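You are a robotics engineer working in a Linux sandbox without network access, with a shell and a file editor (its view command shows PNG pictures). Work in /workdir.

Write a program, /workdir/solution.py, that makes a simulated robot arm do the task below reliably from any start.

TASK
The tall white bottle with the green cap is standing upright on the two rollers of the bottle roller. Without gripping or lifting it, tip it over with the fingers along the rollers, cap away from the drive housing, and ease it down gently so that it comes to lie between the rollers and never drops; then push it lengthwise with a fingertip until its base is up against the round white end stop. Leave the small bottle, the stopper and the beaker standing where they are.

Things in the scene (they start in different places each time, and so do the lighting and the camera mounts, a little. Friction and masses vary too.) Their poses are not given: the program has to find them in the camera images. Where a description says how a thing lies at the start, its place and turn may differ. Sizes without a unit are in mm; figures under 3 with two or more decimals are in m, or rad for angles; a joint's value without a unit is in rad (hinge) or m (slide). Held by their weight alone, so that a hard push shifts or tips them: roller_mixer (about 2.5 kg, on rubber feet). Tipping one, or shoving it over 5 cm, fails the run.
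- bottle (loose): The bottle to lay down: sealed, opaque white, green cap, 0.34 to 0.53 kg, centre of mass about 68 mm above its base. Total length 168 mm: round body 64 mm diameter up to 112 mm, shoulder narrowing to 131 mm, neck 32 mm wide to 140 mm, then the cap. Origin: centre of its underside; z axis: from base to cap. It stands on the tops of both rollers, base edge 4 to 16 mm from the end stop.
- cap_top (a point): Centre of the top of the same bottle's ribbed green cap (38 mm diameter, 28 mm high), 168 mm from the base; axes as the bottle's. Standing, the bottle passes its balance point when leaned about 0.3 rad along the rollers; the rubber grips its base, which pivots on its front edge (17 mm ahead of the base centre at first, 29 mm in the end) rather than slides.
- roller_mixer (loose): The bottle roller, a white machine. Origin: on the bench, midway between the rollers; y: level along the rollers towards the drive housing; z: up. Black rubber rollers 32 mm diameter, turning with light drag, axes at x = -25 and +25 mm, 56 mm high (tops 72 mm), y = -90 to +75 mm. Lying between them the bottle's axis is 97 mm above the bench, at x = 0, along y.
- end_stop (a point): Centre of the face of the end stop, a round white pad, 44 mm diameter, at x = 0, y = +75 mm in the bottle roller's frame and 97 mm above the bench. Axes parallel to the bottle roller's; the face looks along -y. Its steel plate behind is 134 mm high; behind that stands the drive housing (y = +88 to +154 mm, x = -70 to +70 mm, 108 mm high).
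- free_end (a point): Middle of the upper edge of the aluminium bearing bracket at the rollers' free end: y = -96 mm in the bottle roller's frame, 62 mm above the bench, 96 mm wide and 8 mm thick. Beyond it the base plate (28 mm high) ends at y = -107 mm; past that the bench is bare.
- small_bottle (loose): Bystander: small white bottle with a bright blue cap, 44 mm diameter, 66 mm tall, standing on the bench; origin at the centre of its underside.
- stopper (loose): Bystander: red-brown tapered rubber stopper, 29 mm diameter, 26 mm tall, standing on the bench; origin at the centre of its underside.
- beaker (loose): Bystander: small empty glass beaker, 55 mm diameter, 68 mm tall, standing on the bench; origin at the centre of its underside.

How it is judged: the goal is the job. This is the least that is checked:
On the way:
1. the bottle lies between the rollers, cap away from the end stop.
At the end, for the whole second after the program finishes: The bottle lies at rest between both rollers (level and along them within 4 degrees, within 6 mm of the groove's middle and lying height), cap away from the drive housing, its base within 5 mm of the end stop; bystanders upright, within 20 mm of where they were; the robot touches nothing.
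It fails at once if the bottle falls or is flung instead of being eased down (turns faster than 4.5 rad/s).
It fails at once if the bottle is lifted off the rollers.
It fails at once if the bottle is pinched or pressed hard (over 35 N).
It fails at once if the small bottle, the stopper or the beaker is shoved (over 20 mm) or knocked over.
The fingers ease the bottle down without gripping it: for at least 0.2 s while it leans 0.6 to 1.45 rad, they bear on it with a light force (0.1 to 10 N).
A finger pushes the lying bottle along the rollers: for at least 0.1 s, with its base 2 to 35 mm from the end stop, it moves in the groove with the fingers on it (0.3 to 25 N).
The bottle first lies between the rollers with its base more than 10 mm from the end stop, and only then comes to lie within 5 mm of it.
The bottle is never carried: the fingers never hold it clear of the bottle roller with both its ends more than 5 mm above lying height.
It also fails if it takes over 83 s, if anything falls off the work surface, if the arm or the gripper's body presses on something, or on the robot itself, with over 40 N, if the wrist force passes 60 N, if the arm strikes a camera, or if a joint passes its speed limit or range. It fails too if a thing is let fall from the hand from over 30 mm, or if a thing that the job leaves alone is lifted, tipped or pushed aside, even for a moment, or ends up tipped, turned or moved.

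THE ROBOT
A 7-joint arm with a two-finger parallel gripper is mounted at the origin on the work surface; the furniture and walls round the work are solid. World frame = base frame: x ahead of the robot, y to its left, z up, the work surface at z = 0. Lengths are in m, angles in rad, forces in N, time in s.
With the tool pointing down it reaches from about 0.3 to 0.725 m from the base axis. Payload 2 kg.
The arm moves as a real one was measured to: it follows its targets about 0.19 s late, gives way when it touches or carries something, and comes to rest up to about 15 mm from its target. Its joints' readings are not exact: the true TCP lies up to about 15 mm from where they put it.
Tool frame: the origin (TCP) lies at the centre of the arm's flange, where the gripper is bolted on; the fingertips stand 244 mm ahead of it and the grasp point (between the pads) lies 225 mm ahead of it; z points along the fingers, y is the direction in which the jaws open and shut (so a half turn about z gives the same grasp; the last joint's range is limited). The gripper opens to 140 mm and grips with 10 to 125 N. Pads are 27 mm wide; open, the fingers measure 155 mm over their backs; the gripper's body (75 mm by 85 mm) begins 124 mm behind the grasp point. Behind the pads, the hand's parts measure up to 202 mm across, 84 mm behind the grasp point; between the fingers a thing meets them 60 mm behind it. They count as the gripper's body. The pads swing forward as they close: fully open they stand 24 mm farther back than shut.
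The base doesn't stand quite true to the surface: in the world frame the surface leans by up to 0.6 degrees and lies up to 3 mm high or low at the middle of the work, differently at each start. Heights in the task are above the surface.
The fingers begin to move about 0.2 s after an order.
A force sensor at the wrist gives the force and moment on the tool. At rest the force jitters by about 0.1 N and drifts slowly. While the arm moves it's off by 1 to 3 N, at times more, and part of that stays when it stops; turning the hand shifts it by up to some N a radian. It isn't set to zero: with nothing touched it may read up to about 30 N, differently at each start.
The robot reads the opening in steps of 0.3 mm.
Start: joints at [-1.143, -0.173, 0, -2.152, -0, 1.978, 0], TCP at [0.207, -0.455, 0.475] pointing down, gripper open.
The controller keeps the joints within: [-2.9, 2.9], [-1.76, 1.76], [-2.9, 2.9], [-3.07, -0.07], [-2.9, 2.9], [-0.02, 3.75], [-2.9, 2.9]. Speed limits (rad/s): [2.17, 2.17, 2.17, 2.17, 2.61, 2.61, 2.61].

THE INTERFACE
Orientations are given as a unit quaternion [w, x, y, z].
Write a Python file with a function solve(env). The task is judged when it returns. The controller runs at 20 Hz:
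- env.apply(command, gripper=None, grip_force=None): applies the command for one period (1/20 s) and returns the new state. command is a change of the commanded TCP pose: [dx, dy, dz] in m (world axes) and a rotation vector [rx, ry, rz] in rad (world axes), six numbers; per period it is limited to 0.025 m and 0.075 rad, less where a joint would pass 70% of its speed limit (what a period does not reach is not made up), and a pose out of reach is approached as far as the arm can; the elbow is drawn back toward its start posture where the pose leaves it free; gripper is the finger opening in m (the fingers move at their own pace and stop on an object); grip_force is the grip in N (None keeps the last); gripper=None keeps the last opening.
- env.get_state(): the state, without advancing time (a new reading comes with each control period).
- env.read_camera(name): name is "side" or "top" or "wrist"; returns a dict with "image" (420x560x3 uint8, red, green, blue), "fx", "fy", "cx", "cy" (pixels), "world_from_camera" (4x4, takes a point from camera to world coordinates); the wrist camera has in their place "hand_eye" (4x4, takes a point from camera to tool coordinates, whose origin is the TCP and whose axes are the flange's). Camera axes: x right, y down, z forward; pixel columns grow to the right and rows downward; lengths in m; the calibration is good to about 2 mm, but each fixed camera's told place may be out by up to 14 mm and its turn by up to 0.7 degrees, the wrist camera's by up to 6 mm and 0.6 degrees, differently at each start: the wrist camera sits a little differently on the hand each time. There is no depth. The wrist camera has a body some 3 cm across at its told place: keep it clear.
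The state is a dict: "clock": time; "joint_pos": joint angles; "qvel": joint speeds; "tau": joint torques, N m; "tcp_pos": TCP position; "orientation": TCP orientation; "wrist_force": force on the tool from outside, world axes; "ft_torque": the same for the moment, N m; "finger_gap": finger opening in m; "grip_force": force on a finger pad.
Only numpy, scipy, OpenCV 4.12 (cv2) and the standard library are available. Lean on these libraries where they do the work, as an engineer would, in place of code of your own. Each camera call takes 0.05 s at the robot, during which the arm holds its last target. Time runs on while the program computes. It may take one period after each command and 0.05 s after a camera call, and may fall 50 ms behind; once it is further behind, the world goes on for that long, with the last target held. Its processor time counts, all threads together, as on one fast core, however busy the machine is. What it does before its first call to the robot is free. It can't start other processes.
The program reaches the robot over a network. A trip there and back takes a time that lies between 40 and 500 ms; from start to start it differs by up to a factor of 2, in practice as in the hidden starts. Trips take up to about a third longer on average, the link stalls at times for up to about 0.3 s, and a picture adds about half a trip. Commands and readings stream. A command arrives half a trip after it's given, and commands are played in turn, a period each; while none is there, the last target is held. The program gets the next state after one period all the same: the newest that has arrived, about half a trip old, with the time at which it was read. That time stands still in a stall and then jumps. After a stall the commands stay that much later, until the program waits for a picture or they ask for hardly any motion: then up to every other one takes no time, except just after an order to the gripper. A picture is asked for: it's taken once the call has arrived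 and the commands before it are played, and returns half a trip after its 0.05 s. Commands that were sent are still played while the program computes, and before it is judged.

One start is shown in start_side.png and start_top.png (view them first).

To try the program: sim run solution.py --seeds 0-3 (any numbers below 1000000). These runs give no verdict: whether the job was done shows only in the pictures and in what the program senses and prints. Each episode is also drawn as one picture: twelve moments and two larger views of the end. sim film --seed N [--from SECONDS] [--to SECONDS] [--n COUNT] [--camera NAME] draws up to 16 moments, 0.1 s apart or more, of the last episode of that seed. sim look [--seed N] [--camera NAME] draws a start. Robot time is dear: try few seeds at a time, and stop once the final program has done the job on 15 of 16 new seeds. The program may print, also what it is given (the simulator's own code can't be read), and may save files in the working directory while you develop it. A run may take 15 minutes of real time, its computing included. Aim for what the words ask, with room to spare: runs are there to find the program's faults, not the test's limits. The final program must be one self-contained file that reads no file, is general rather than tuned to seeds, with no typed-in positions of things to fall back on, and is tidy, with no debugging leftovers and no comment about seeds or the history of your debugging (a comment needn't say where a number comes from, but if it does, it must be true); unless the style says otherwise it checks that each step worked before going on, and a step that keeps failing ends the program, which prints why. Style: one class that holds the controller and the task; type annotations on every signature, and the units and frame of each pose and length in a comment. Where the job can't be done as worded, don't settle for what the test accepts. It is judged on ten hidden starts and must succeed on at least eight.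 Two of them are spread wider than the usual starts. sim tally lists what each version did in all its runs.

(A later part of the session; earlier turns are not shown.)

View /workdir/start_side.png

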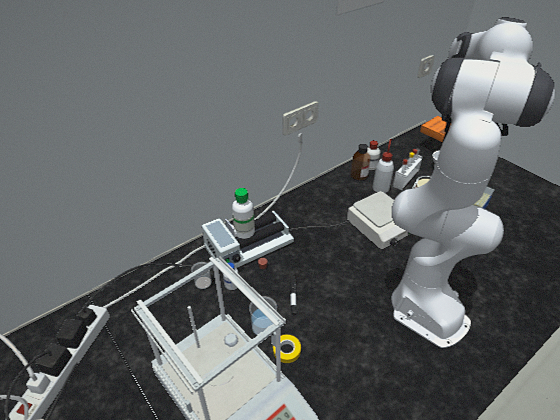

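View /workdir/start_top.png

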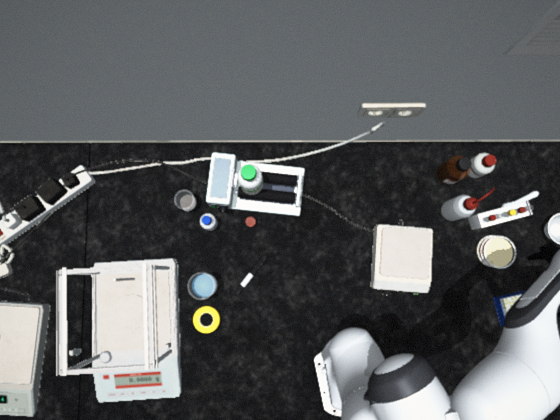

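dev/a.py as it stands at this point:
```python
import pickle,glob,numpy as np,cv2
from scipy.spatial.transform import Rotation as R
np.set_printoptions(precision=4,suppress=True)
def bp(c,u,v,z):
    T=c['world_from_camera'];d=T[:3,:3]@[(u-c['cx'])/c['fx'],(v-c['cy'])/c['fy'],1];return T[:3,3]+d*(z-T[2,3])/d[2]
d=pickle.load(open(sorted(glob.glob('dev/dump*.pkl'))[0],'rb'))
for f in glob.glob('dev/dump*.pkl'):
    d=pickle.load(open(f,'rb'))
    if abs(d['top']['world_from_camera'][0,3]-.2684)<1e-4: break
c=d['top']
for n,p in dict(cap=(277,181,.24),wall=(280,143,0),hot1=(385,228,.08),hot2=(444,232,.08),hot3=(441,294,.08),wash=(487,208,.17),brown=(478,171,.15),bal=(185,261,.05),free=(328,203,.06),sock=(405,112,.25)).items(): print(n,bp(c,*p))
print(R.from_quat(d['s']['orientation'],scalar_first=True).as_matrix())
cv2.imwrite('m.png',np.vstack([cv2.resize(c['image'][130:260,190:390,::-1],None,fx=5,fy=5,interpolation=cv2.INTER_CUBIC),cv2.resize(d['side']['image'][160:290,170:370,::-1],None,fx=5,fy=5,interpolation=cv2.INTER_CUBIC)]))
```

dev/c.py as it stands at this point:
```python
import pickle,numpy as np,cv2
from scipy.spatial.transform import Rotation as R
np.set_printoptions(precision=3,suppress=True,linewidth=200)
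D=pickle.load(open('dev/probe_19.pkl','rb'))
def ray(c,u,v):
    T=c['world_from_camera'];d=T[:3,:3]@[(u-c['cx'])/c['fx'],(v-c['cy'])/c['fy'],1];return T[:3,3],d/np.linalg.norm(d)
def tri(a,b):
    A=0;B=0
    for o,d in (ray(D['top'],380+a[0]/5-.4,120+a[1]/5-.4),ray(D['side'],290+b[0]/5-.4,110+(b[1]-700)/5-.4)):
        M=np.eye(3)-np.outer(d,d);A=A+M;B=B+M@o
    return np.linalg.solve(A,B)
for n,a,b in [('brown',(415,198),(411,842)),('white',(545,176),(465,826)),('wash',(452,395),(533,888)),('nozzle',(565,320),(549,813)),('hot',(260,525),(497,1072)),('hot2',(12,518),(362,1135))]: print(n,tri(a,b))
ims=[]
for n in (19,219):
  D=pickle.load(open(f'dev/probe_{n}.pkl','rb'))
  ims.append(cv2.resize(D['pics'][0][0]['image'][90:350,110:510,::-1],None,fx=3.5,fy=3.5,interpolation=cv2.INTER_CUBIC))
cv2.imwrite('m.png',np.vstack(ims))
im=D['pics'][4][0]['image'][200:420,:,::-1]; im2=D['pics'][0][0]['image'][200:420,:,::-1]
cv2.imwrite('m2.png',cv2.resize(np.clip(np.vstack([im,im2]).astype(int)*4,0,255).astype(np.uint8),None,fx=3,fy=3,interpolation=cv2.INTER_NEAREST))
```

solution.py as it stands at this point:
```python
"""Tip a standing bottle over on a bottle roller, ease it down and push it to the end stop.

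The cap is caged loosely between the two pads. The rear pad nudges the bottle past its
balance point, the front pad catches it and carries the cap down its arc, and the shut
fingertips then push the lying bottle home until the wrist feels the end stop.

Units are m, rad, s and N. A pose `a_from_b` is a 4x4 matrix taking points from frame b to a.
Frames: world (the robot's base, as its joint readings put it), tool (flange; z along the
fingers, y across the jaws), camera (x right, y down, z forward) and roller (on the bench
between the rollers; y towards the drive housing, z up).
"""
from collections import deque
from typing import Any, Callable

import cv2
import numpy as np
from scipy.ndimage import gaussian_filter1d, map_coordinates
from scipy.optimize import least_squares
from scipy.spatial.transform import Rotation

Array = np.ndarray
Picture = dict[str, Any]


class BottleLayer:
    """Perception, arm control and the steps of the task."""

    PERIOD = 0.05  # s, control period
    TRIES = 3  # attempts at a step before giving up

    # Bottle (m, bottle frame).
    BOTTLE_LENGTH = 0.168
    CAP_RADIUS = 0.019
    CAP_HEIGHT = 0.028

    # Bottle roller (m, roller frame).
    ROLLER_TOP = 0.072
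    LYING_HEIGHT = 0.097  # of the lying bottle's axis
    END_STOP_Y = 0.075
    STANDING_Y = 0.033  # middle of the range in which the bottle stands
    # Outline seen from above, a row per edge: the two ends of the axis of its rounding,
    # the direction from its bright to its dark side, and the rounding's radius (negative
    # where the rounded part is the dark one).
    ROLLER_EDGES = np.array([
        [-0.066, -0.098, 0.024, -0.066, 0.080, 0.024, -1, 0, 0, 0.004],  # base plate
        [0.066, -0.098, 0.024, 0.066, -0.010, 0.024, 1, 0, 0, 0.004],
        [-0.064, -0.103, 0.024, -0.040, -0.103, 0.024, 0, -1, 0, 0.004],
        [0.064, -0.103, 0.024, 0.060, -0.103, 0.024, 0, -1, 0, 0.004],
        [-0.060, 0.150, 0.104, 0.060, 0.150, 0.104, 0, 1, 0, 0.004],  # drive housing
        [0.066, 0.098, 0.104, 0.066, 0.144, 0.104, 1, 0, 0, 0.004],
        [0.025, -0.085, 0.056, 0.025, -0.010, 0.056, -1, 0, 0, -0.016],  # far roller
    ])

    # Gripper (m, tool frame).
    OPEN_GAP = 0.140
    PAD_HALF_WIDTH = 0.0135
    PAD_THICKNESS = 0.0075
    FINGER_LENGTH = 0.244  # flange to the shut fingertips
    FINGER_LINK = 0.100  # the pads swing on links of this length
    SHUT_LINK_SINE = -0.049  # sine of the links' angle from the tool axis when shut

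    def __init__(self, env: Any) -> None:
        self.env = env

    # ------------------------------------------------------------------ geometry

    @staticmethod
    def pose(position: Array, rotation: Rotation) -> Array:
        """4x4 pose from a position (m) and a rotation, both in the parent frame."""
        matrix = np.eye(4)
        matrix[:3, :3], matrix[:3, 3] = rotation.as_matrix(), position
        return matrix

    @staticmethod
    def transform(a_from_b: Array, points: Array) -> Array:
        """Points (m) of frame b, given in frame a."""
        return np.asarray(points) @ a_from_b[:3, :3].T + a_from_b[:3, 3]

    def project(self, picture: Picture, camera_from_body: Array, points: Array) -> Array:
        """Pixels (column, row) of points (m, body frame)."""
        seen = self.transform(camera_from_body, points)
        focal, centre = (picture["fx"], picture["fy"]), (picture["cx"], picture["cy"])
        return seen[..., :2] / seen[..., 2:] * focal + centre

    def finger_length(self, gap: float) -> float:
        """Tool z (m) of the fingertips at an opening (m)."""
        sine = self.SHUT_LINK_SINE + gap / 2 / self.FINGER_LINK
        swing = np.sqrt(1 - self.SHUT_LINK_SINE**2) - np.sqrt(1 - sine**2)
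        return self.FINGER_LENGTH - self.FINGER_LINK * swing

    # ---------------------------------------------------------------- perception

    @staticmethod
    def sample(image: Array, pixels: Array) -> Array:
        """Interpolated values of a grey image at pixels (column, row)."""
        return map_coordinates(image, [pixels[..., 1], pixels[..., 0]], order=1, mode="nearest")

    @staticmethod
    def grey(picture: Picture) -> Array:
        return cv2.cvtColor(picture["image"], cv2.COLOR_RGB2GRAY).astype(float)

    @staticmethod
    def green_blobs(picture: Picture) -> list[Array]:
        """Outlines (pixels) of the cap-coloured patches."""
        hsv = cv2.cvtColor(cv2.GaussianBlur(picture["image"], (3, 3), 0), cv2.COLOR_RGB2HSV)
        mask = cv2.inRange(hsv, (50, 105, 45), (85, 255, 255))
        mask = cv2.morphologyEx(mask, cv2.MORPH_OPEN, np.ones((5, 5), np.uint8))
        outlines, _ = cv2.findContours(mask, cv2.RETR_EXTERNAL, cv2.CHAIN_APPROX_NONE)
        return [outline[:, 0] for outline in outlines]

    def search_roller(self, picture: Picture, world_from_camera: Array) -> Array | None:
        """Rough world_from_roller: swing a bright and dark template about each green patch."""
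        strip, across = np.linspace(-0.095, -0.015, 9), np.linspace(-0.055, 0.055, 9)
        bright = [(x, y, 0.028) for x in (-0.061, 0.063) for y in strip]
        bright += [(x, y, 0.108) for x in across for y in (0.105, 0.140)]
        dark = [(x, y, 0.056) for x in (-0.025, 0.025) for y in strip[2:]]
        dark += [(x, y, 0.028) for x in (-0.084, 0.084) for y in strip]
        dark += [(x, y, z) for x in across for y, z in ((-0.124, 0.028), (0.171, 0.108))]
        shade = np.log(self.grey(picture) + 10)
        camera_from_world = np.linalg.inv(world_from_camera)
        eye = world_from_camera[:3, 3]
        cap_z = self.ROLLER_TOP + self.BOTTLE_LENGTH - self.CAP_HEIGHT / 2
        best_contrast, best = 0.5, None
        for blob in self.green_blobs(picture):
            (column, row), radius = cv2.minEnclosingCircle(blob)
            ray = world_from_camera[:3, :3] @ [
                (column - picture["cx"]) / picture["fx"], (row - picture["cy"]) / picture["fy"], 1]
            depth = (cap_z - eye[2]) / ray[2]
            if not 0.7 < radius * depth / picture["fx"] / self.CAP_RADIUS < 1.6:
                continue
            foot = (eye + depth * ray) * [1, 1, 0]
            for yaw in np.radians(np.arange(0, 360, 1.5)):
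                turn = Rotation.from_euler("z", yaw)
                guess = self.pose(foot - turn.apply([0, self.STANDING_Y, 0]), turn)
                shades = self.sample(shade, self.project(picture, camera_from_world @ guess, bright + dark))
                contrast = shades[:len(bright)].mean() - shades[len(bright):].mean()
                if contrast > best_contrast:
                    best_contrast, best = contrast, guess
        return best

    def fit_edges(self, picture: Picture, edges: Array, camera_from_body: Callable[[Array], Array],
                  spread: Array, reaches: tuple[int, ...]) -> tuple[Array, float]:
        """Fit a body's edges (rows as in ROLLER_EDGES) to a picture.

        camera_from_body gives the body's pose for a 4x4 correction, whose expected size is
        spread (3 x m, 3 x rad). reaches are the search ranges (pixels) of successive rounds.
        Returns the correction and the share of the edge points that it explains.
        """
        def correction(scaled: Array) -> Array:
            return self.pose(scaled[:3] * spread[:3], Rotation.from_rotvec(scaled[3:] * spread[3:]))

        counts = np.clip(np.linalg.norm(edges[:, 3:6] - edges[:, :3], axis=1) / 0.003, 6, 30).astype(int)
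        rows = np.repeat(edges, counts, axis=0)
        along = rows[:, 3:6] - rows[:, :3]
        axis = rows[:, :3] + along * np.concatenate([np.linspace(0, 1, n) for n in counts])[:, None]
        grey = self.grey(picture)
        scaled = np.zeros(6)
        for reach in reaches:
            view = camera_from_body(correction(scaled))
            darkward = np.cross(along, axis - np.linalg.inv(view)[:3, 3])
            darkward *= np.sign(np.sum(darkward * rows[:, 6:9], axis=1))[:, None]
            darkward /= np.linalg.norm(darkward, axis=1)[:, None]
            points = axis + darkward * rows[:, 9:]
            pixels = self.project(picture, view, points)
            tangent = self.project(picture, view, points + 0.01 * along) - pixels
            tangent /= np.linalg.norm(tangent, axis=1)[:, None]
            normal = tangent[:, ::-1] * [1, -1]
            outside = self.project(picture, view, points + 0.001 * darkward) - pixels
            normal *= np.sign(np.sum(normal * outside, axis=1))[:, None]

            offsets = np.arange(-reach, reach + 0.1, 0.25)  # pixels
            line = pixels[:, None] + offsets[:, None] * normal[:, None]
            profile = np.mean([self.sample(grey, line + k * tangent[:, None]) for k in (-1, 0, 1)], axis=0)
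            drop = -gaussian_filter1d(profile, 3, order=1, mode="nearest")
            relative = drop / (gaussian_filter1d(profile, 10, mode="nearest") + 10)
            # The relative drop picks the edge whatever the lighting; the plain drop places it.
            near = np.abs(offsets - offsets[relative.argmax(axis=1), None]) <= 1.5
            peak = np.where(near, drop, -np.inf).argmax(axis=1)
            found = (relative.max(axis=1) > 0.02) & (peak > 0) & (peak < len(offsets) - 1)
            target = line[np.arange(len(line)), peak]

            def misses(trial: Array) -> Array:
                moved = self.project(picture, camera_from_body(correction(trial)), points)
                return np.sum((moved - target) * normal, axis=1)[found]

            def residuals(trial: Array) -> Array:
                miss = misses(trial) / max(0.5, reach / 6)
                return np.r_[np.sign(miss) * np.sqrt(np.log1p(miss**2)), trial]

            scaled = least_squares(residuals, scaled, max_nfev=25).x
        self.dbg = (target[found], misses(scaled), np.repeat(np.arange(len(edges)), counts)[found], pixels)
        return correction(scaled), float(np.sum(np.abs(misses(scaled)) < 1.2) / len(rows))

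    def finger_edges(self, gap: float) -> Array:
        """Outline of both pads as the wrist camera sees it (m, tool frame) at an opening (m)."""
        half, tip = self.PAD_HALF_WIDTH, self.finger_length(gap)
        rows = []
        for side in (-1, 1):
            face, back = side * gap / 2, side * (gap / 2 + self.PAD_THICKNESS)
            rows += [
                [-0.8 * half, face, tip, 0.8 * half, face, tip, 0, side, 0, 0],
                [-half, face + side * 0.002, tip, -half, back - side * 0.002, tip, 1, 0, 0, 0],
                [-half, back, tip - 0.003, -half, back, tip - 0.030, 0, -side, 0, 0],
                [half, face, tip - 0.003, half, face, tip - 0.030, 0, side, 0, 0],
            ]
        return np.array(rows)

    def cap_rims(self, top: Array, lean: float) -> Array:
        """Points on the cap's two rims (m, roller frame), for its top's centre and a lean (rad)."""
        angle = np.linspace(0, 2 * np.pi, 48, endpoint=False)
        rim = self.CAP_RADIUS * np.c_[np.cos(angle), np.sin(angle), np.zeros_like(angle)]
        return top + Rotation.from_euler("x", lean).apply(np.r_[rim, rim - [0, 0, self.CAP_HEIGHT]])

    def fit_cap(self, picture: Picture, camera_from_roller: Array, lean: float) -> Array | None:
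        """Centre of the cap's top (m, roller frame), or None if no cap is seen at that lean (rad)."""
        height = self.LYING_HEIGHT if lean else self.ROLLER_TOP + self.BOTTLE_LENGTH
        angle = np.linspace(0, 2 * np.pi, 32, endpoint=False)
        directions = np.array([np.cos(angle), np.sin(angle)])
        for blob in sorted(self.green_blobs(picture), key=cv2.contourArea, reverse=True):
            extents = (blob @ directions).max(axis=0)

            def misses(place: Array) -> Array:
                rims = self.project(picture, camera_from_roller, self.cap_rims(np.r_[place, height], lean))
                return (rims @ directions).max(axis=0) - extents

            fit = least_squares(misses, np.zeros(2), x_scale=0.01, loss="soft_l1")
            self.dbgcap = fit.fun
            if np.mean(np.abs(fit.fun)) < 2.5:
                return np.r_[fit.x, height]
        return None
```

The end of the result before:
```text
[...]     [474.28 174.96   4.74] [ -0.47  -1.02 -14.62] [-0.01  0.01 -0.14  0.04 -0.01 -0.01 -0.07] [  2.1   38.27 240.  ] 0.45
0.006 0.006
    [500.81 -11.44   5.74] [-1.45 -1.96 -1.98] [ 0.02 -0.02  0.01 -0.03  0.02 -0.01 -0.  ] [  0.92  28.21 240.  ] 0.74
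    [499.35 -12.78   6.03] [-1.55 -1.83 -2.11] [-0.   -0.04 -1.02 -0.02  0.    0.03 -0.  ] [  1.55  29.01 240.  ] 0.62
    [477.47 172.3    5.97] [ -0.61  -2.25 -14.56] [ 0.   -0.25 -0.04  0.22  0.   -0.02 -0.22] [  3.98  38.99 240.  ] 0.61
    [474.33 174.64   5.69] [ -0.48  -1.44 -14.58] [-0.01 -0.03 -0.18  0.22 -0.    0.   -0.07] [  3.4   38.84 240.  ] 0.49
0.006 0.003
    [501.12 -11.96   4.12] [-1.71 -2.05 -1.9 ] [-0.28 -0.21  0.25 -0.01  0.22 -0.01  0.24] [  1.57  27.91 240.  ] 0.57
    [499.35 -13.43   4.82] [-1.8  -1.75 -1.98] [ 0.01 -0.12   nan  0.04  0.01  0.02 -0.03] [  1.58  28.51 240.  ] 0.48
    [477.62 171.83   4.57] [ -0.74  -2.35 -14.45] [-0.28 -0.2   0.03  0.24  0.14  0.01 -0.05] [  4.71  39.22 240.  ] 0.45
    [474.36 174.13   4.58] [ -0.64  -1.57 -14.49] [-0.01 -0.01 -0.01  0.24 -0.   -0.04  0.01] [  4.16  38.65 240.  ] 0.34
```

```bash
cd /workdir; cat > solution.py <<'E'
"""Tip a standing bottle over on a bottle roller, ease it down and push it to the end stop.

The cap is caged loosely between the two pads. The rear pad nudges the bottle past its
balance point, the front pad catches it and lowers the cap along its arc, and the shut
fingertips then push the lying bottle home until the wrist feels the end stop.

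Units are m, rad, s and N. A pose `a_from_b` is a 4x4 matrix taking points from frame b to a.
Frames: world (the robot's base, as its joint readings put it), tool (flange; z along the
fingers, y across the jaws), camera (x right, y down, z forward) and roller (on the bench
between the rollers; y towards the drive housing, z up).
"""
from collections import deque
from typing import Any, Callable

import cv2
import numpy as np
from scipy.interpolate import PchipInterpolator
from scipy.ndimage import gaussian_filter1d, map_coordinates
from scipy.optimize import least_squares
from scipy.spatial.transform import Rotation, Slerp

Array = np.ndarray
Picture = dict[str, Any]


class BottleLayer:
    """Perception, arm control and the steps of the task."""

    PERIOD = 0.05  # s, control period
    TRIES = 3  # attempts at a step before giving up
    LAST_START = 62.0  # s; a step begun later could not finish in the time allowed

    # Bottle (m, bottle frame).
    BOTTLE_LENGTH = 0.168
    CAP_RADIUS = 0.019
    CAP_HEIGHT = 0.028
    PIVOT_AHEAD = 0.025  # from the base's centre to the mean pivot of its fall

    # Bottle roller (m, roller frame).
    ROLLER_TOP = 0.072
    LYING_HEIGHT = 0.097  # of the lying bottle's axis
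    STANDING_Y = 0.033  # middle of the range in which the bottle stands
    HOME_Y = 0.075 - BOTTLE_LENGTH  # of the cap's top once the base is at the end stop
    HOME_TOLERANCE = 0.003
    # Outline seen from the lookout, a row per edge: the two ends of the axis of its rounding,
    # the direction from its bright to its dark side, and the rounding's radius (negative
    # where the rounded part is the dark one).
    ROLLER_EDGES = np.array([
        [-0.067, -0.098, 0.009, -0.067, 0.080, 0.009, -1, 0, 0, 0.003],  # base plate
        [0.067, -0.098, 0.025, 0.067, -0.010, 0.025, 1, 0, 0, 0.003],
        [-0.065, -0.104, 0.025, -0.048, -0.104, 0.025, 0, -1, 0, 0.003],
        [0.065, -0.104, 0.025, 0.060, -0.104, 0.025, 0, -1, 0, 0.003],
        [-0.060, 0.150, 0.104, 0.060, 0.150, 0.104, 0, 1, 0, 0.004],  # drive housing
        [0.066, 0.098, 0.104, 0.066, 0.144, 0.104, 1, 0, 0, 0.004],
        [0.025, -0.085, 0.056, 0.025, -0.010, 0.056, -1, 0, 0, -0.016],  # far roller
    ])
    LOOKOUT = np.array([-0.012, 0.013, 0.560])  # flange position for pictures of the roller

    # Gripper (m, tool frame).
    OPEN_GAP = 0.140
    ENTRY_GAP = 0.080  # while coming down over the cap
    CAGE_GAP = 0.048  # 10 mm wider than the cap, so that it is never gripped
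    PAD_HALF_WIDTH = 0.013  # as seen in pictures
    PAD_THICKNESS = 0.0075
    FINGER_LENGTH = 0.244  # flange to the shut fingertips
    FINGER_LINK = 0.100  # the pads swing on links of this length
    SHUT_LINK_SINE = -0.049  # sine of the links' angle from the tool axis when shut
    CAP_DEPTH = 0.023  # from the fingertip to where the cap's rim rests on the pad
    SERVO_POINT = np.array([0.0, 0.0, 0.220])  # the point whose position error is trimmed

    # Motion.
    FLANGE_X_LIMIT = 0.51  # m, world frame; keeps the wrist clear of the back wall
    TRIM_GAIN = 1.2  # 1/s
    TRIM_LIMIT = 0.012  # m along each world axis
    BUMP_FORCE = 20.0  # N; more than this during a move means a collision
    PUSH_TILT = 0.3  # rad from the vertical, fingertips leading
    STOP_FORCE = 5.0  # N above the sliding friction: the base has met the end stop
    PUSH_FORCE_LIMIT = 17.0  # N

    def __init__(self, env: Any) -> None:
        self.env = env
        self.state: dict[str, Any] = env.get_state()
        self.target = self.measured()  # world_from_tool, where the tool should be
        self.commanded = self.target.copy()  # world_from_tool, what the arm has been told
        self.trim = np.zeros(3)  # m, world frame; offsets the arm's joint friction
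        self.trail: deque[Array] = deque(maxlen=16)  # m, world frame; recent servo point targets
        self.gap = self.OPEN_GAP  # m, ordered opening
        self.tool_from_camera = np.eye(4)  # set by calibrate_camera
        self.world_from_roller = np.eye(4)  # set by find_roller, refined by look
        self.swing = 0.0  # rad by which the hand leans away from the wall

    # ------------------------------------------------------------------ geometry

    @staticmethod
    def pose(position: Array, rotation: Rotation) -> Array:
        """4x4 pose from a position (m) and a rotation, both in the parent frame."""
        matrix = np.eye(4)
        matrix[:3, :3], matrix[:3, 3] = rotation.as_matrix(), position
        return matrix

    @staticmethod
    def transform(a_from_b: Array, points: Array) -> Array:
        """Points (m) of frame b, given in frame a."""
        return np.asarray(points) @ a_from_b[:3, :3].T + a_from_b[:3, 3]

    def project(self, picture: Picture, camera_from_body: Array, points: Array) -> Array:
        """Pixels (column, row) of points (m, body frame)."""
        seen = self.transform(camera_from_body, points)
        focal, centre = (picture["fx"], picture["fy"]), (picture["cx"], picture["cy"])
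        return seen[..., :2] / seen[..., 2:] * focal + centre

    def finger_length(self, gap: float) -> float:
        """Tool z (m) of the fingertips at an opening (m)."""
        sine = self.SHUT_LINK_SINE + gap / 2 / self.FINGER_LINK
        setback = np.sqrt(1 - self.SHUT_LINK_SINE**2) - np.sqrt(1 - sine**2)
        return self.FINGER_LENGTH - self.FINGER_LINK * setback

    def place(self, tool_point: Array, roller_point: Array, turn: Rotation) -> Array:
        """world_from_tool that puts tool_point (m, tool frame) on roller_point (m, roller frame).

        turn is the tool's orientation in the roller frame.
        """
        return self.world_from_roller @ self.pose(roller_point - turn.apply(tool_point), turn)

    def pad_pose(self, point: Array, tilt: float, gap: float) -> Array:
        """world_from_tool with the front pad's resting spot on a point (m, roller frame).

        The pad is tilted (rad) the way the bottle falls; the swing turns it in its own plane.
        """
        spot = np.array([0, gap / 2, self.finger_length(gap) - self.CAP_DEPTH])
        return self.place(spot, point, Rotation.from_euler("XY", [np.pi + tilt, self.swing]))

    def pusher_pose(self, point: Array) -> Array:
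        """world_from_tool with the shut fingers' leading edge on a point (m, roller frame)."""
        edge = np.array([0, -self.PAD_THICKNESS, self.FINGER_LENGTH])
        return self.place(edge, point, Rotation.from_euler("xy", [np.pi + self.PUSH_TILT, -self.swing]))

    def rim_point(self, cap: Array, lean: float) -> Array:
        """Front of the cap's upper rim (m, roller frame) at a lean (rad).

        cap is the standing cap's top (m, roller frame). The bottle centres in the groove as it leans.
        """
        pivot = np.array([cap[0] * np.cos(lean), cap[1] - self.PIVOT_AHEAD, self.ROLLER_TOP])
        arm = [0, self.PIVOT_AHEAD - self.CAP_RADIUS, self.BOTTLE_LENGTH]
        return pivot + Rotation.from_euler("x", lean).apply(arm)

    # ---------------------------------------------------------------- perception

    @staticmethod
    def sample(image: Array, pixels: Array) -> Array:
        """Interpolated values of a grey image at pixels (column, row)."""
        return map_coordinates(image, [pixels[..., 1], pixels[..., 0]], order=1, mode="nearest")

    @staticmethod
    def grey(picture: Picture) -> Array:
        """The picture's brightness."""
        return cv2.cvtColor(picture["image"].astype(np.float32), cv2.COLOR_RGB2GRAY)

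    @staticmethod
    def green_blobs(picture: Picture) -> list[Array]:
        """Outlines (pixels) of the cap-coloured patches, largest first."""
        hsv = cv2.cvtColor(cv2.GaussianBlur(picture["image"], (3, 3), 0), cv2.COLOR_RGB2HSV)
        mask = cv2.inRange(hsv, (50, 90, 40), (85, 255, 255))
        mask = cv2.morphologyEx(mask, cv2.MORPH_OPEN, np.ones((5, 5), np.uint8))
        outlines, _ = cv2.findContours(mask, cv2.RETR_EXTERNAL, cv2.CHAIN_APPROX_NONE)
        return sorted((outline[:, 0] for outline in outlines), key=cv2.contourArea, reverse=True)

    def search_roller(self, picture: Picture, world_from_camera: Array) -> Array | None:
        """Rough world_from_roller: turn a bright and dark template about each cap-sized green patch.

        The drive housing is looked for on the robot's left.
        """
        strip, across = np.linspace(-0.095, -0.015, 9), np.linspace(-0.055, 0.055, 9)  # m, roller frame
        bright = [(x, y, 0.028) for x in (-0.061, 0.063) for y in strip]
        bright += [(x, y, 0.108) for x in across for y in (0.105, 0.140)]
        dark = [(x, y, 0.056) for x in (-0.025, 0.025) for y in strip[2:]]
        dark += [(x, y, 0.028) for x in (-0.084, 0.084) for y in strip]
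        dark += [(x, y, z) for x in across for y, z in ((-0.124, 0.028), (0.171, 0.108))]
        shade = np.log(self.grey(picture) + 10)
        camera_from_world = np.linalg.inv(world_from_camera)
        eye = world_from_camera[:3, 3]
        cap_z = self.ROLLER_TOP + self.BOTTLE_LENGTH - self.CAP_HEIGHT / 2
        best_contrast, best = 0.5, None
        for blob in self.green_blobs(picture):
            (column, row), radius = cv2.minEnclosingCircle(blob)
            ray = world_from_camera[:3, :3] @ [
                (column - picture["cx"]) / picture["fx"], (row - picture["cy"]) / picture["fy"], 1]
            depth = (cap_z - eye[2]) / ray[2]
            if not 0.7 < radius * depth / picture["fx"] / self.CAP_RADIUS < 1.6:
                continue
            foot = (eye + depth * ray) * [1, 1, 0]
            for yaw in np.arange(-1.0, 1.0, 0.02):
                turn = Rotation.from_euler("z", yaw)
                guess = self.pose(foot - turn.apply([0, self.STANDING_Y, 0]), turn)
                shades = self.sample(shade, self.project(picture, camera_from_world @ guess, bright + dark))
                contrast = shades[:len(bright)].mean() - shades[len(bright):].mean()
                if contrast > best_contrast:
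                    best_contrast, best = contrast, guess
        return best

    def find_steps(self, grey: Array, pixels: Array, normals: Array, reach: int) -> tuple[Array, Array]:
        """The bright-to-dark step within reach (pixels) along each normal, and whether there is one."""
        offsets = np.arange(-reach, reach + 0.1, 0.25)
        lines = pixels[:, None] + offsets[:, None] * normals[:, None]
        sideways = normals[:, None, ::-1] * [1, -1]
        profiles = np.mean([self.sample(grey, lines + k * sideways) for k in (-1, 0, 1)], axis=0)
        drop = -gaussian_filter1d(profiles, 3, order=1, mode="nearest")
        relative = drop / (gaussian_filter1d(profiles, 10, mode="nearest") + 10)
        # The relative drop picks the edge whatever the lighting; the plain drop places it.
        near = np.abs(offsets - offsets[relative.argmax(axis=1), None]) <= 1.5
        peak = np.where(near, drop, -np.inf).argmax(axis=1)
        found = (relative.max(axis=1) > 0.02) & (peak > 0) & (peak < len(offsets) - 1)
        return lines[np.arange(len(lines)), peak], found

    def fit_edges(self, picture: Picture, edges: Array, camera_from_body: Callable[[Array], Array],
                  spread: Array) -> tuple[Array, float]:
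        """Fit a body's edges (m, body frame; rows as in ROLLER_EDGES) to a picture.

        camera_from_body gives the body's pose for a 4x4 correction, whose expected size is
        spread (3 x m, 3 x rad). Returns the correction and the share of edge points it explains.
        """
        def correction(scaled: Array) -> Array:
            return self.pose(scaled[:3] * spread[:3], Rotation.from_rotvec(scaled[3:] * spread[3:]))

        def misses(scaled: Array) -> Array:
            moved = self.project(picture, camera_from_body(correction(scaled)), points)
            return np.sum((moved - steps) * normals, axis=1)[found]

        def residuals(scaled: Array, noise: float) -> Array:
            miss = misses(scaled) / noise  # Cauchy loss on the edges, none on the prior
            return np.r_[np.sign(miss) * np.sqrt(np.log1p(miss**2)), scaled]

        counts = np.clip(np.linalg.norm(edges[:, 3:6] - edges[:, :3], axis=1) / 0.003, 8, 30).astype(int)
        rows = np.repeat(edges, counts, axis=0)
        along = rows[:, 3:6] - rows[:, :3]
        axis = rows[:, :3] + along * np.concatenate([np.linspace(0, 1, n) for n in counts])[:, None]
        grey = self.grey(picture)
        estimate = np.zeros(6)
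        for reach in (20, 12, 6, 3, 3):  # pixels
            view = camera_from_body(correction(estimate))
            darkward = np.cross(along, axis - np.linalg.inv(view)[:3, 3])
            darkward *= np.sign(np.sum(darkward * rows[:, 6:9], axis=1))[:, None]
            darkward /= np.linalg.norm(darkward, axis=1)[:, None]
            points = axis + darkward * rows[:, 9:]
            pixels = self.project(picture, view, points)
            normals = (self.project(picture, view, points + 0.01 * along) - pixels)[:, ::-1] * [1, -1]
            beyond = self.project(picture, view, points + 0.001 * darkward) - pixels
            normals *= (np.sign(np.sum(normals * beyond, axis=1)) / np.linalg.norm(normals, axis=1))[:, None]
            steps, found = self.find_steps(grey, pixels, normals, reach)
            estimate = least_squares(residuals, estimate, args=(reach / 6,), max_nfev=25).x
        return correction(estimate), float(np.sum(np.abs(misses(estimate)) < 1.5) / len(rows))

    def finger_edges(self) -> Array:
        """Outline of the open pads as the wrist camera sees it (m, tool frame)."""
        half, tip = self.PAD_HALF_WIDTH, self.finger_length(self.OPEN_GAP)
        rows = []
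        for side in (-1, 1):
            face, back = side * self.OPEN_GAP / 2, side * (self.OPEN_GAP / 2 + self.PAD_THICKNESS)
            rows += [
                [-0.8 * half, face, tip, 0.8 * half, face, tip, 0, side, 0, 0],
                [-half, face + side * 0.002, tip, -half, back - side * 0.002, tip, 1, 0, 0, 0],
                [-half, back, tip - 0.003, -half, back, tip - 0.030, 0, -side, 0, 0],
                [half, face, tip - 0.003, half, face, tip - 0.030, 0, side, 0, 0],
            ]
        return np.array(rows)

    def fit_cap(self, picture: Picture, lying: bool) -> Array | None:
        """Centre of the cap's top (m, roller frame), or None if it is not seen lying or standing as asked."""
        height = self.LYING_HEIGHT if lying else self.ROLLER_TOP + self.BOTTLE_LENGTH
        angles = np.linspace(0, 2 * np.pi, 48, endpoint=False)
        directions = np.array([np.cos(angles), np.sin(angles)])
        rim = self.CAP_RADIUS * np.c_[directions.T, np.zeros_like(angles)]
        rims = np.r_[rim, rim - [0, 0, self.CAP_HEIGHT]]  # m, about the cap's top
        rims = Rotation.from_euler("x", np.pi / 2 if lying else 0).apply(rims)
        camera_from_roller = np.linalg.inv(picture["world_from_camera"]) @ self.world_from_roller

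        def extents(centre: Array) -> Array:
            return self.project(picture, camera_from_roller, rims + np.r_[centre, height]) @ directions

        def misses(centre: Array, seen: Array, used: Array) -> Array:
            return (extents(centre).max(axis=0) - seen)[used]

        for blob in self.green_blobs(picture):
            seen = (blob @ directions).max(axis=0) + 0.5  # pixels, out to the patch's border
            rough = least_squares(misses, np.zeros(2), args=(seen, np.full(len(seen), True)), x_scale=0.01)
            # The neck can hide the lower rim, so the upper rim alone gives the final answer.
            upper = extents(rough.x).argmax(axis=0) < len(rim)
            fit = least_squares(misses, rough.x, args=(seen, upper), x_scale=0.01, loss="soft_l1")
            if np.abs(rough.fun).mean() < 4 and np.abs(fit.fun).mean() < 2 and abs(fit.x[0]) < 0.015:
                return np.r_[fit.x, height]
        return None

    def wrist_picture(self) -> Picture:
        """A wrist picture, with the camera's pose added; the arm should be at rest."""
        picture = dict(self.env.read_camera("wrist"))
        self.hold(2 * self.PERIOD)
        picture["world_from_camera"] = self.measured() @ self.tool_from_camera
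        return picture

    # ------------------------------------------------------------------- control

    def measured(self) -> Array:
        """world_from_tool according to the joints."""
        return self.pose(self.state["tcp_pos"], Rotation.from_quat(self.state["orientation"], scalar_first=True))

    def step(self, target: Array, gap: float, trimming: bool = True) -> None:
        """Command world_from_tool and an opening (m) for one period.

        Joint friction leaves the fingers off their path, so that error is integrated into a trim.
        Lagging behind along the path is no error.
        """
        self.trail.append(self.transform(target, self.SERVO_POINT))
        if trimming:
            errors = np.array(self.trail) - self.transform(self.measured(), self.SERVO_POINT)
            error = errors[np.linalg.norm(errors, axis=1).argmin()]
            travel = self.trail[-1] - self.trail[0]
            if np.linalg.norm(travel) > 0.001:
                error = error - travel * (error @ travel) / (travel @ travel)
            self.trim = np.clip(self.trim + self.TRIM_GAIN * self.PERIOD * error, -self.TRIM_LIMIT, self.TRIM_LIMIT)
        command = target.copy()
        command[:3, 3] += self.trim
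        turn = Rotation.from_matrix(command[:3, :3] @ self.commanded[:3, :3].T).as_rotvec()
        self.state = self.env.apply(np.r_[command[:3, 3] - self.commanded[:3, 3], turn],
                                    gripper=None if gap == self.gap else gap)
        self.target, self.commanded, self.gap = target, command, gap

    def hold(self, duration: float) -> None:
        """Keep the target and the trim for a duration (s)."""
        for _ in range(round(duration / self.PERIOD)):
            self.step(self.target, self.gap, trimming=False)

    def settle(self, tolerance: float = 0.0015) -> None:
        """Trim until the servo point is within a tolerance (m) of its target."""
        for _ in range(round(2.5 / self.PERIOD)):
            self.step(self.target, self.gap)
            error = np.linalg.norm(self.trail[-1] - self.transform(self.measured(), self.SERVO_POINT))
            if error < tolerance:
                break
        if error > 0.008:
            raise RuntimeError(f"the arm stays {error * 1000:.0f} mm from its target")
        self.hold(0.3)

    def follow(self, path: Callable[[float], tuple[Array, float]], duration: float, trimming: bool) -> None:
        """Run along a path, which maps the share of the duration (s) gone to world_from_tool and opening (m)."""
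        resting_force = self.state["wrist_force"]
        for share in np.linspace(0, 1, round(duration / self.PERIOD) + 1)[1:]:
            self.step(*path(share), trimming)
            if np.linalg.norm(self.state["wrist_force"] - resting_force) > self.BUMP_FORCE:
                self.step(self.measured(), self.gap, trimming=False)
                raise RuntimeError("the hand ran into something")

    def move(self, goal: Array, speed: float, gap: float | None = None) -> None:
        """Move smoothly to world_from_tool at a mean speed (m/s), ordering an opening (m) at the start."""
        start = self.target
        turns = Rotation.from_matrix([start[:3, :3], goal[:3, :3]])
        slerp = Slerp([0, 1], turns)

        def path(share: float) -> tuple[Array, float]:
            blend = (1 - np.cos(np.pi * share)) / 2
            position = start[:3, 3] + blend * (goal[:3, 3] - start[:3, 3])
            return self.pose(position, slerp(blend)), self.gap if gap is None else gap

        distance = np.linalg.norm(goal[:3, 3] - start[:3, 3])
        angle = (turns[1] * turns[0].inv()).magnitude()
        self.follow(path, max(distance / speed, angle / 0.5, 0.5), trimming=speed < 0.1)

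    def go_to_lookout(self) -> None:
        """Rise straight up, then take the open hand to its place above the roller."""
        goal = self.place(np.zeros(3), self.LOOKOUT, Rotation.from_euler("x", np.pi))
        goal[0, 3] = min(goal[0, 3], self.FLANGE_X_LIMIT)
        raised = self.target.copy()
        raised[2, 3] = goal[2, 3] - 0.04
        if raised[2, 3] > self.target[2, 3]:
            self.move(raised, 0.2)
        self.move(goal, 0.22, self.OPEN_GAP)
        self.hold(0.8)

    # ---------------------------------------------------------------------- task

    def find_roller(self) -> None:
        """Place the roller roughly with the top camera."""
        for _ in range(self.TRIES):
            picture = self.env.read_camera("top")
            guess = self.search_roller(picture, picture["world_from_camera"])
            if guess is not None:
                self.world_from_roller = guess
                return
        raise RuntimeError("the top camera does not show the bottle standing on the roller")

    def calibrate_camera(self, pictures: list[Picture]) -> None:
        """Correct the wrist camera's mounting from the open pads, averaged over several backgrounds."""
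        told = pictures[0]["hand_eye"]  # tool_from_camera
        for _ in range(self.TRIES):
            pictures = pictures + [self.env.read_camera("wrist")]
            mean = dict(pictures[0], image=np.mean([picture["image"] for picture in pictures], axis=0))
            correction, share = self.fit_edges(mean, self.finger_edges(), lambda c: np.linalg.inv(told @ c),
                                               np.repeat([0.003, 0.005], 3))
            if share > 0.55:
                self.tool_from_camera = told @ correction
                return
        raise RuntimeError("the wrist camera does not show the fingers where they should be")

    def refine_roller(self, picture: Picture, guess: Array) -> bool:
        """Fit world_from_roller to a wrist picture, starting from a guess; tells whether it fitted."""
        upright = self.pose(guess[:3, 3], Rotation.from_euler("z", np.arctan2(guess[1, 0], guess[0, 0])))
        view = np.linalg.inv(picture["world_from_camera"]) @ upright
        correction, share = self.fit_edges(picture, self.ROLLER_EDGES, lambda c: view @ c,
                                           np.array([0.01, 0.01, 0.01, 0.008, 0.008, 0.05]))
        if share > 0.6:
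            self.world_from_roller = upright @ correction
        return share > 0.6

    def look(self) -> tuple[Array, bool]:
        """From the lookout, find the cap's top (m, roller frame) and whether the bottle lies."""
        for _ in range(self.TRIES):
            picture = self.wrist_picture()
            guesses = [self.search_roller(picture, picture["world_from_camera"]), self.world_from_roller]
            if any(self.refine_roller(picture, guess) for guess in guesses if guess is not None):
                for lying in (False, True):
                    cap = self.fit_cap(picture, lying)
                    if cap is not None:
                        return cap, lying
            self.go_to_lookout()
        raise RuntimeError("the wrist camera does not show the bottle standing or lying on the roller")

    def choose_swing(self, cap: Array) -> None:
        """Lean the hand off the wall enough for the whole fall of the cap's top (m, roller frame)."""
        self.swing = 0.0
        flange_x = max(self.pad_pose(self.rim_point(cap, lean), lean / 2, self.OPEN_GAP)[0, 3]
                       for lean in (0, np.pi / 2))
        lever = self.finger_length(self.OPEN_GAP) - self.CAP_DEPTH
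        self.swing = float(np.arcsin(np.clip((flange_x - self.FLANGE_X_LIMIT) / lever, 0, 0.5)))

    def straddle(self, cap: Array) -> Array:
        """Bring the pads down on both sides of the cap's top (m, roller frame); returns it as seen from there."""
        def around(height: float) -> Array:
            return self.pad_pose(cap + [0, -self.ENTRY_GAP / 2, height], 0, self.ENTRY_GAP)

        self.move(around(self.CAP_DEPTH + 0.02), 0.1, self.ENTRY_GAP)
        for _ in range(self.TRIES):
            self.move(around(0), 0.035)
            self.settle()
            seen = self.fit_cap(self.wrist_picture(), lying=False)
            if seen is not None:
                shift, cap = np.linalg.norm(seen - cap), seen
                if shift < 0.004:
                    return cap
        raise RuntimeError("the cap is not between the pads")

    def ease_down(self, cap: Array) -> None:
        """Tip the bottle whose cap's top is given (m, roller frame), lower it and slip the pad out."""
        first = (self.CAGE_GAP / 2 - self.CAP_RADIUS) / self.BOTTLE_LENGTH  # rad, cap midway between the pads
        last = np.pi / 2 + 0.07  # rad, the pad ends clear below the lying cap
        leans = PchipInterpolator([0, 0.05, 0.35, 0.7, 0.95, 1], [first, first + 0.03, 0.5, 1.25, last - 0.02, last])
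        tilts = PchipInterpolator([first, 0.5, 1.0, last], [0, 0.43, 0.68, np.pi / 4])

        def path(share: float) -> tuple[Array, float]:
            lean = float(leans(share))
            # Once the bottle rests on the front pad, the rear one opens out of its way.
            gap = float(np.interp(lean, [0.55, 1.3], [self.CAGE_GAP, self.OPEN_GAP]))
            return self.pad_pose(self.rim_point(cap, lean), float(tilts(lean)), gap), gap

        self.move(path(0)[0], 0.03, self.CAGE_GAP)
        self.follow(path, 11.0, trimming=True)
        self.hold(0.4)
        clear = self.rim_point(cap, last) + [0, -0.032, 0.016]
        self.move(self.pad_pose(clear, np.pi / 4, self.OPEN_GAP), 0.035)

    def push_home(self, cap: Array) -> None:
        """Push the lying cap's top (m, roller frame) until the wrist feels the end stop, then back off."""
        start = np.array([0, cap[1] - 0.012, self.LYING_HEIGHT])
        self.move(self.pusher_pose(start + [0, -0.006, 0.06]), 0.18, gap=0.0)
        self.move(self.pusher_pose(start), 0.05)
        self.settle()

        axis = self.world_from_roller[:3, 1]
        resting_force = self.state["wrist_force"]
        origin = self.transform(self.target, self.SERVO_POINT)
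        forces: deque[float] = deque(maxlen=3)
        sliding: list[float] = []
        point = start.copy()
        while point[1] < self.HOME_Y + 0.03:
            forces.append((resting_force - self.state["wrist_force"]) @ axis)
            reached = start[1] + (self.transform(self.measured(), self.SERVO_POINT) - origin) @ axis
            remaining = self.HOME_Y - reached
            if remaining > 0.01 and reached > cap[1] + 0.008:
                sliding.append(forces[-1])
            stop_force = self.PUSH_FORCE_LIMIT
            if remaining < 0.01 and len(sliding) > 5:
                stop_force = min(stop_force, np.median(sliding) + self.STOP_FORCE)
            if np.mean(forces) > stop_force or remaining < -0.01:
                break
            point[1] += self.PERIOD * (0.015 if remaining > 0.015 and reached > cap[1] else 0.006)
            self.step(self.pusher_pose(point), 0.0)
        self.move(self.pusher_pose(np.array([0, reached - 0.02, self.LYING_HEIGHT])), 0.04)

    def check_progress(self, attempt: int, problem: str) -> None:
        """Give up on a problem that has had all its attempts, or when time is too short for another."""
        if attempt >= self.TRIES or self.state["clock"] > self.LAST_START:
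            raise RuntimeError(f"{problem} after {attempt} attempts")

    def run(self) -> None:
        """Do the whole task, looking at the outcome of each step."""
        self.find_roller()
        first_picture = self.env.read_camera("wrist")
        self.go_to_lookout()
        self.calibrate_camera([first_picture])
        cap, lying = self.look()

        attempt = 0
        while not lying:
            self.check_progress(attempt, "the bottle still stands")
            self.choose_swing(cap)
            self.ease_down(self.straddle(cap))
            self.go_to_lookout()
            cap, lying = self.look()
            attempt += 1

        attempt = 0
        while (short := self.HOME_Y - cap[1]) > self.HOME_TOLERANCE:
            self.check_progress(attempt, f"the base is {short * 1000:.0f} mm from the end stop")
            self.push_home(cap)
            self.go_to_lookout()
            cap, lying = self.look()
            attempt += 1
        if not lying:
            raise RuntimeError("the bottle is not seen lying after the push")
        print(f"Done: the bottle lies between the rollers, its base {short * 1000:.1f} mm from the end stop.")


def solve(env: Any) -> None:
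    """Lay the bottle down and push it home, or print why that could not be done."""
    try:
        BottleLayer(env).run()
    except RuntimeError as reason:
        print(f"Stopped: {reason}.")
E
cat > dev/tail.py <<'E'


import pickle
_B=BottleLayer
class BottleLayer(_B):
    def __init__(s,env):
        s.log=[];s.pics=[];s.phase='';super().__init__(env)
    def step(s,t,g,trimming=True):
        super().step(t,g,trimming); s.log.append((s.phase,t,g,s.trim.copy(),s.state,s.world_from_roller))
    def fit_edges(s,p,e,*a):
        r=super().fit_edges(p,e,*a); print('  edges',len(e),round(r[1],2),(r[0][:3,3]*1e3).round(1),np.degrees(Rotation.from_matrix(r[0][:3,:3]).as_rotvec()).round(2)); return r
    def wrist_picture(s):
        p=super().wrist_picture(); s.pics.append((s.phase,p,s.world_from_roller)); return p
    def run(s):
        try: super().run()
        finally:
            M=s.world_from_roller
            n='%03d_%03d'%(M[0,3]*1e3,abs(M[1,3])*1e3); print('log',n,'roller',M[:3,3].round(3),'yaw %.1f swing %.1f'%(np.degrees(np.arctan2(M[1,0],M[0,0])),np.degrees(s.swing)))
            pickle.dump((s.log,s.pics),open('/workdir/dev/log_%s.pkl'%n,'wb'))
def _w(n):
    f=getattr(_B,n)
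    def g(s,*a):
        s.phase=n; t=s.state['clock']; r=f(s,*a)
        if n!='go_to_lookout': print(n,'%.1f-%.1f'%(t,s.state['clock']),'' if r is None else ((r[0]*1e3).round(1),r[1]) if isinstance(r,tuple) else (r*1e3).round(1))
        return r
    setattr(BottleLayer,n,g)
for _n in ('look','straddle','ease_down','push_home','go_to_lookout'): _w(_n)
E
cat > dev/t.py <<'E'
import sys; sys.path.insert(0,'.')
import pickle,numpy as np,cv2,glob
from solution import *
np.set_printoptions(precision=2,suppress=True,linewidth=200)
B=BottleLayer.__new__(BottleLayer); inv=np.linalg.inv
top=pickle.load(open('dev/probe_219.pkl','rb'))['top']
for f in sorted(glob.glob('dev/tops/*')):
    p=dict(top,image=cv2.imread(f)[...,::-1].copy()); g=B.search_roller(p,p['world_from_camera']); print(f[-6:-4],None if g is None else (g[:2,3].round(2).tolist(),round(np.degrees(np.arctan2(g[1,0],g[0,0])))),end='; ')
print()
for n in (19,219):
    D=pickle.load(open(f'dev/probe_{n}.pkl','rb'))
    for k in (0,3,4):
        p,s=D['pics'][k]; B.state=s; he=p['hand_eye']
        if k==0:
            c,q=B.fit_edges(p,B.finger_edges(),lambda c:inv(he@c),np.repeat([.003,.005],3)); HE=he@c; print(c[:3,3]*1e3,q)
        p['world_from_camera']=B.measured()@HE
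        print(B.refine_roller(p,B.search_roller(p,p['world_from_camera'])),end=' ');M=B.world_from_roller
        cap=B.fit_cap(p,False);print(M[:3,3]*1e3,np.degrees(Rotation.from_matrix(M[:3,:3]).as_rotvec()),cap*1e3,B.transform(M,cap)*1e3,B.fit_cap(p,True))
E
python3 dev/t.py
```

```text
10 ([0.48, 0.2], -9); 11 ([0.48, 0.1], -18); 12 ([0.46, 0.1], -11); 13 ([0.55, 0.05], -6); 14 ([0.52, 0.07], 3); 15 ([0.5, 0.26], -18); 16 ([0.52, 0.07], -7); 17 ([0.55, 0.05], -6); 18 ([0.46, 0.16], -14); 19 ([0.5, 0.16], -15); 20 ([0.51, 0.03], 2); 21 ([0.49, 0.2], -16); 22 ([0.5, 0.07], -2); 23 ([0.51, 0.08], -15); 24 ([0.5, 0.07], 2); 25 ([0.53, 0.06], -7); 26 ([0.52, 0.02], -1); 27 ([0.49, 0.2], -7); 28 ([0.47, 0.1], -17); 29 ([0.46, 0.05], -8); 30 ([0.54, 0.05], -6); 31 ([0.51, 0.09], -7); 32 ([0.51, 0.03], -7); 33 ([0.48, 0.16], -13); 34 ([0.54, 0.2], 7); 35 ([0.47, 0.06], 9); 36 ([0.49, 0.18], -9); 37 ([0.47, 0.24], 3); 38 ([0.52, -0.01], -5); 39 ([0.51, 0.17], -6); 
[ 0.37 -0.08  2.38] 0.875
True [501.71 -11.68   2.69] [-1.59 -1.45 -1.94] [ -0.3   27.92 240.  ] [496.41  22.99 241.75] None
True [498.71 -13.56   4.22] [-1.53 -1.07 -1.94] [ -0.36  28.98 240.  ] [494.99  21.91 243.32] None
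False [498.71 -13.56   4.22] [-1.53 -1.07 -1.94] [  0.25  30.69 240.  ] [495.66  23.59 243.29] None
[-1.7  -3.78  1.14] 1.0
True [479.49 174.14   3.3 ] [ -0.64  -1.65 -14.49] [  2.02  37.63 240.  ] [484.38 213.57 242.97] None
True [476.51 173.48   3.79] [ -0.53  -1.24 -14.4 ] [  1.94  38.48 240.  ] [483.08 213.12 243.52] None
True [479.01 175.67   3.24] [ -0.62  -1.53 -14.37] [  1.5   37.15 240.  ] [483.66 214.64 242.91] None
```

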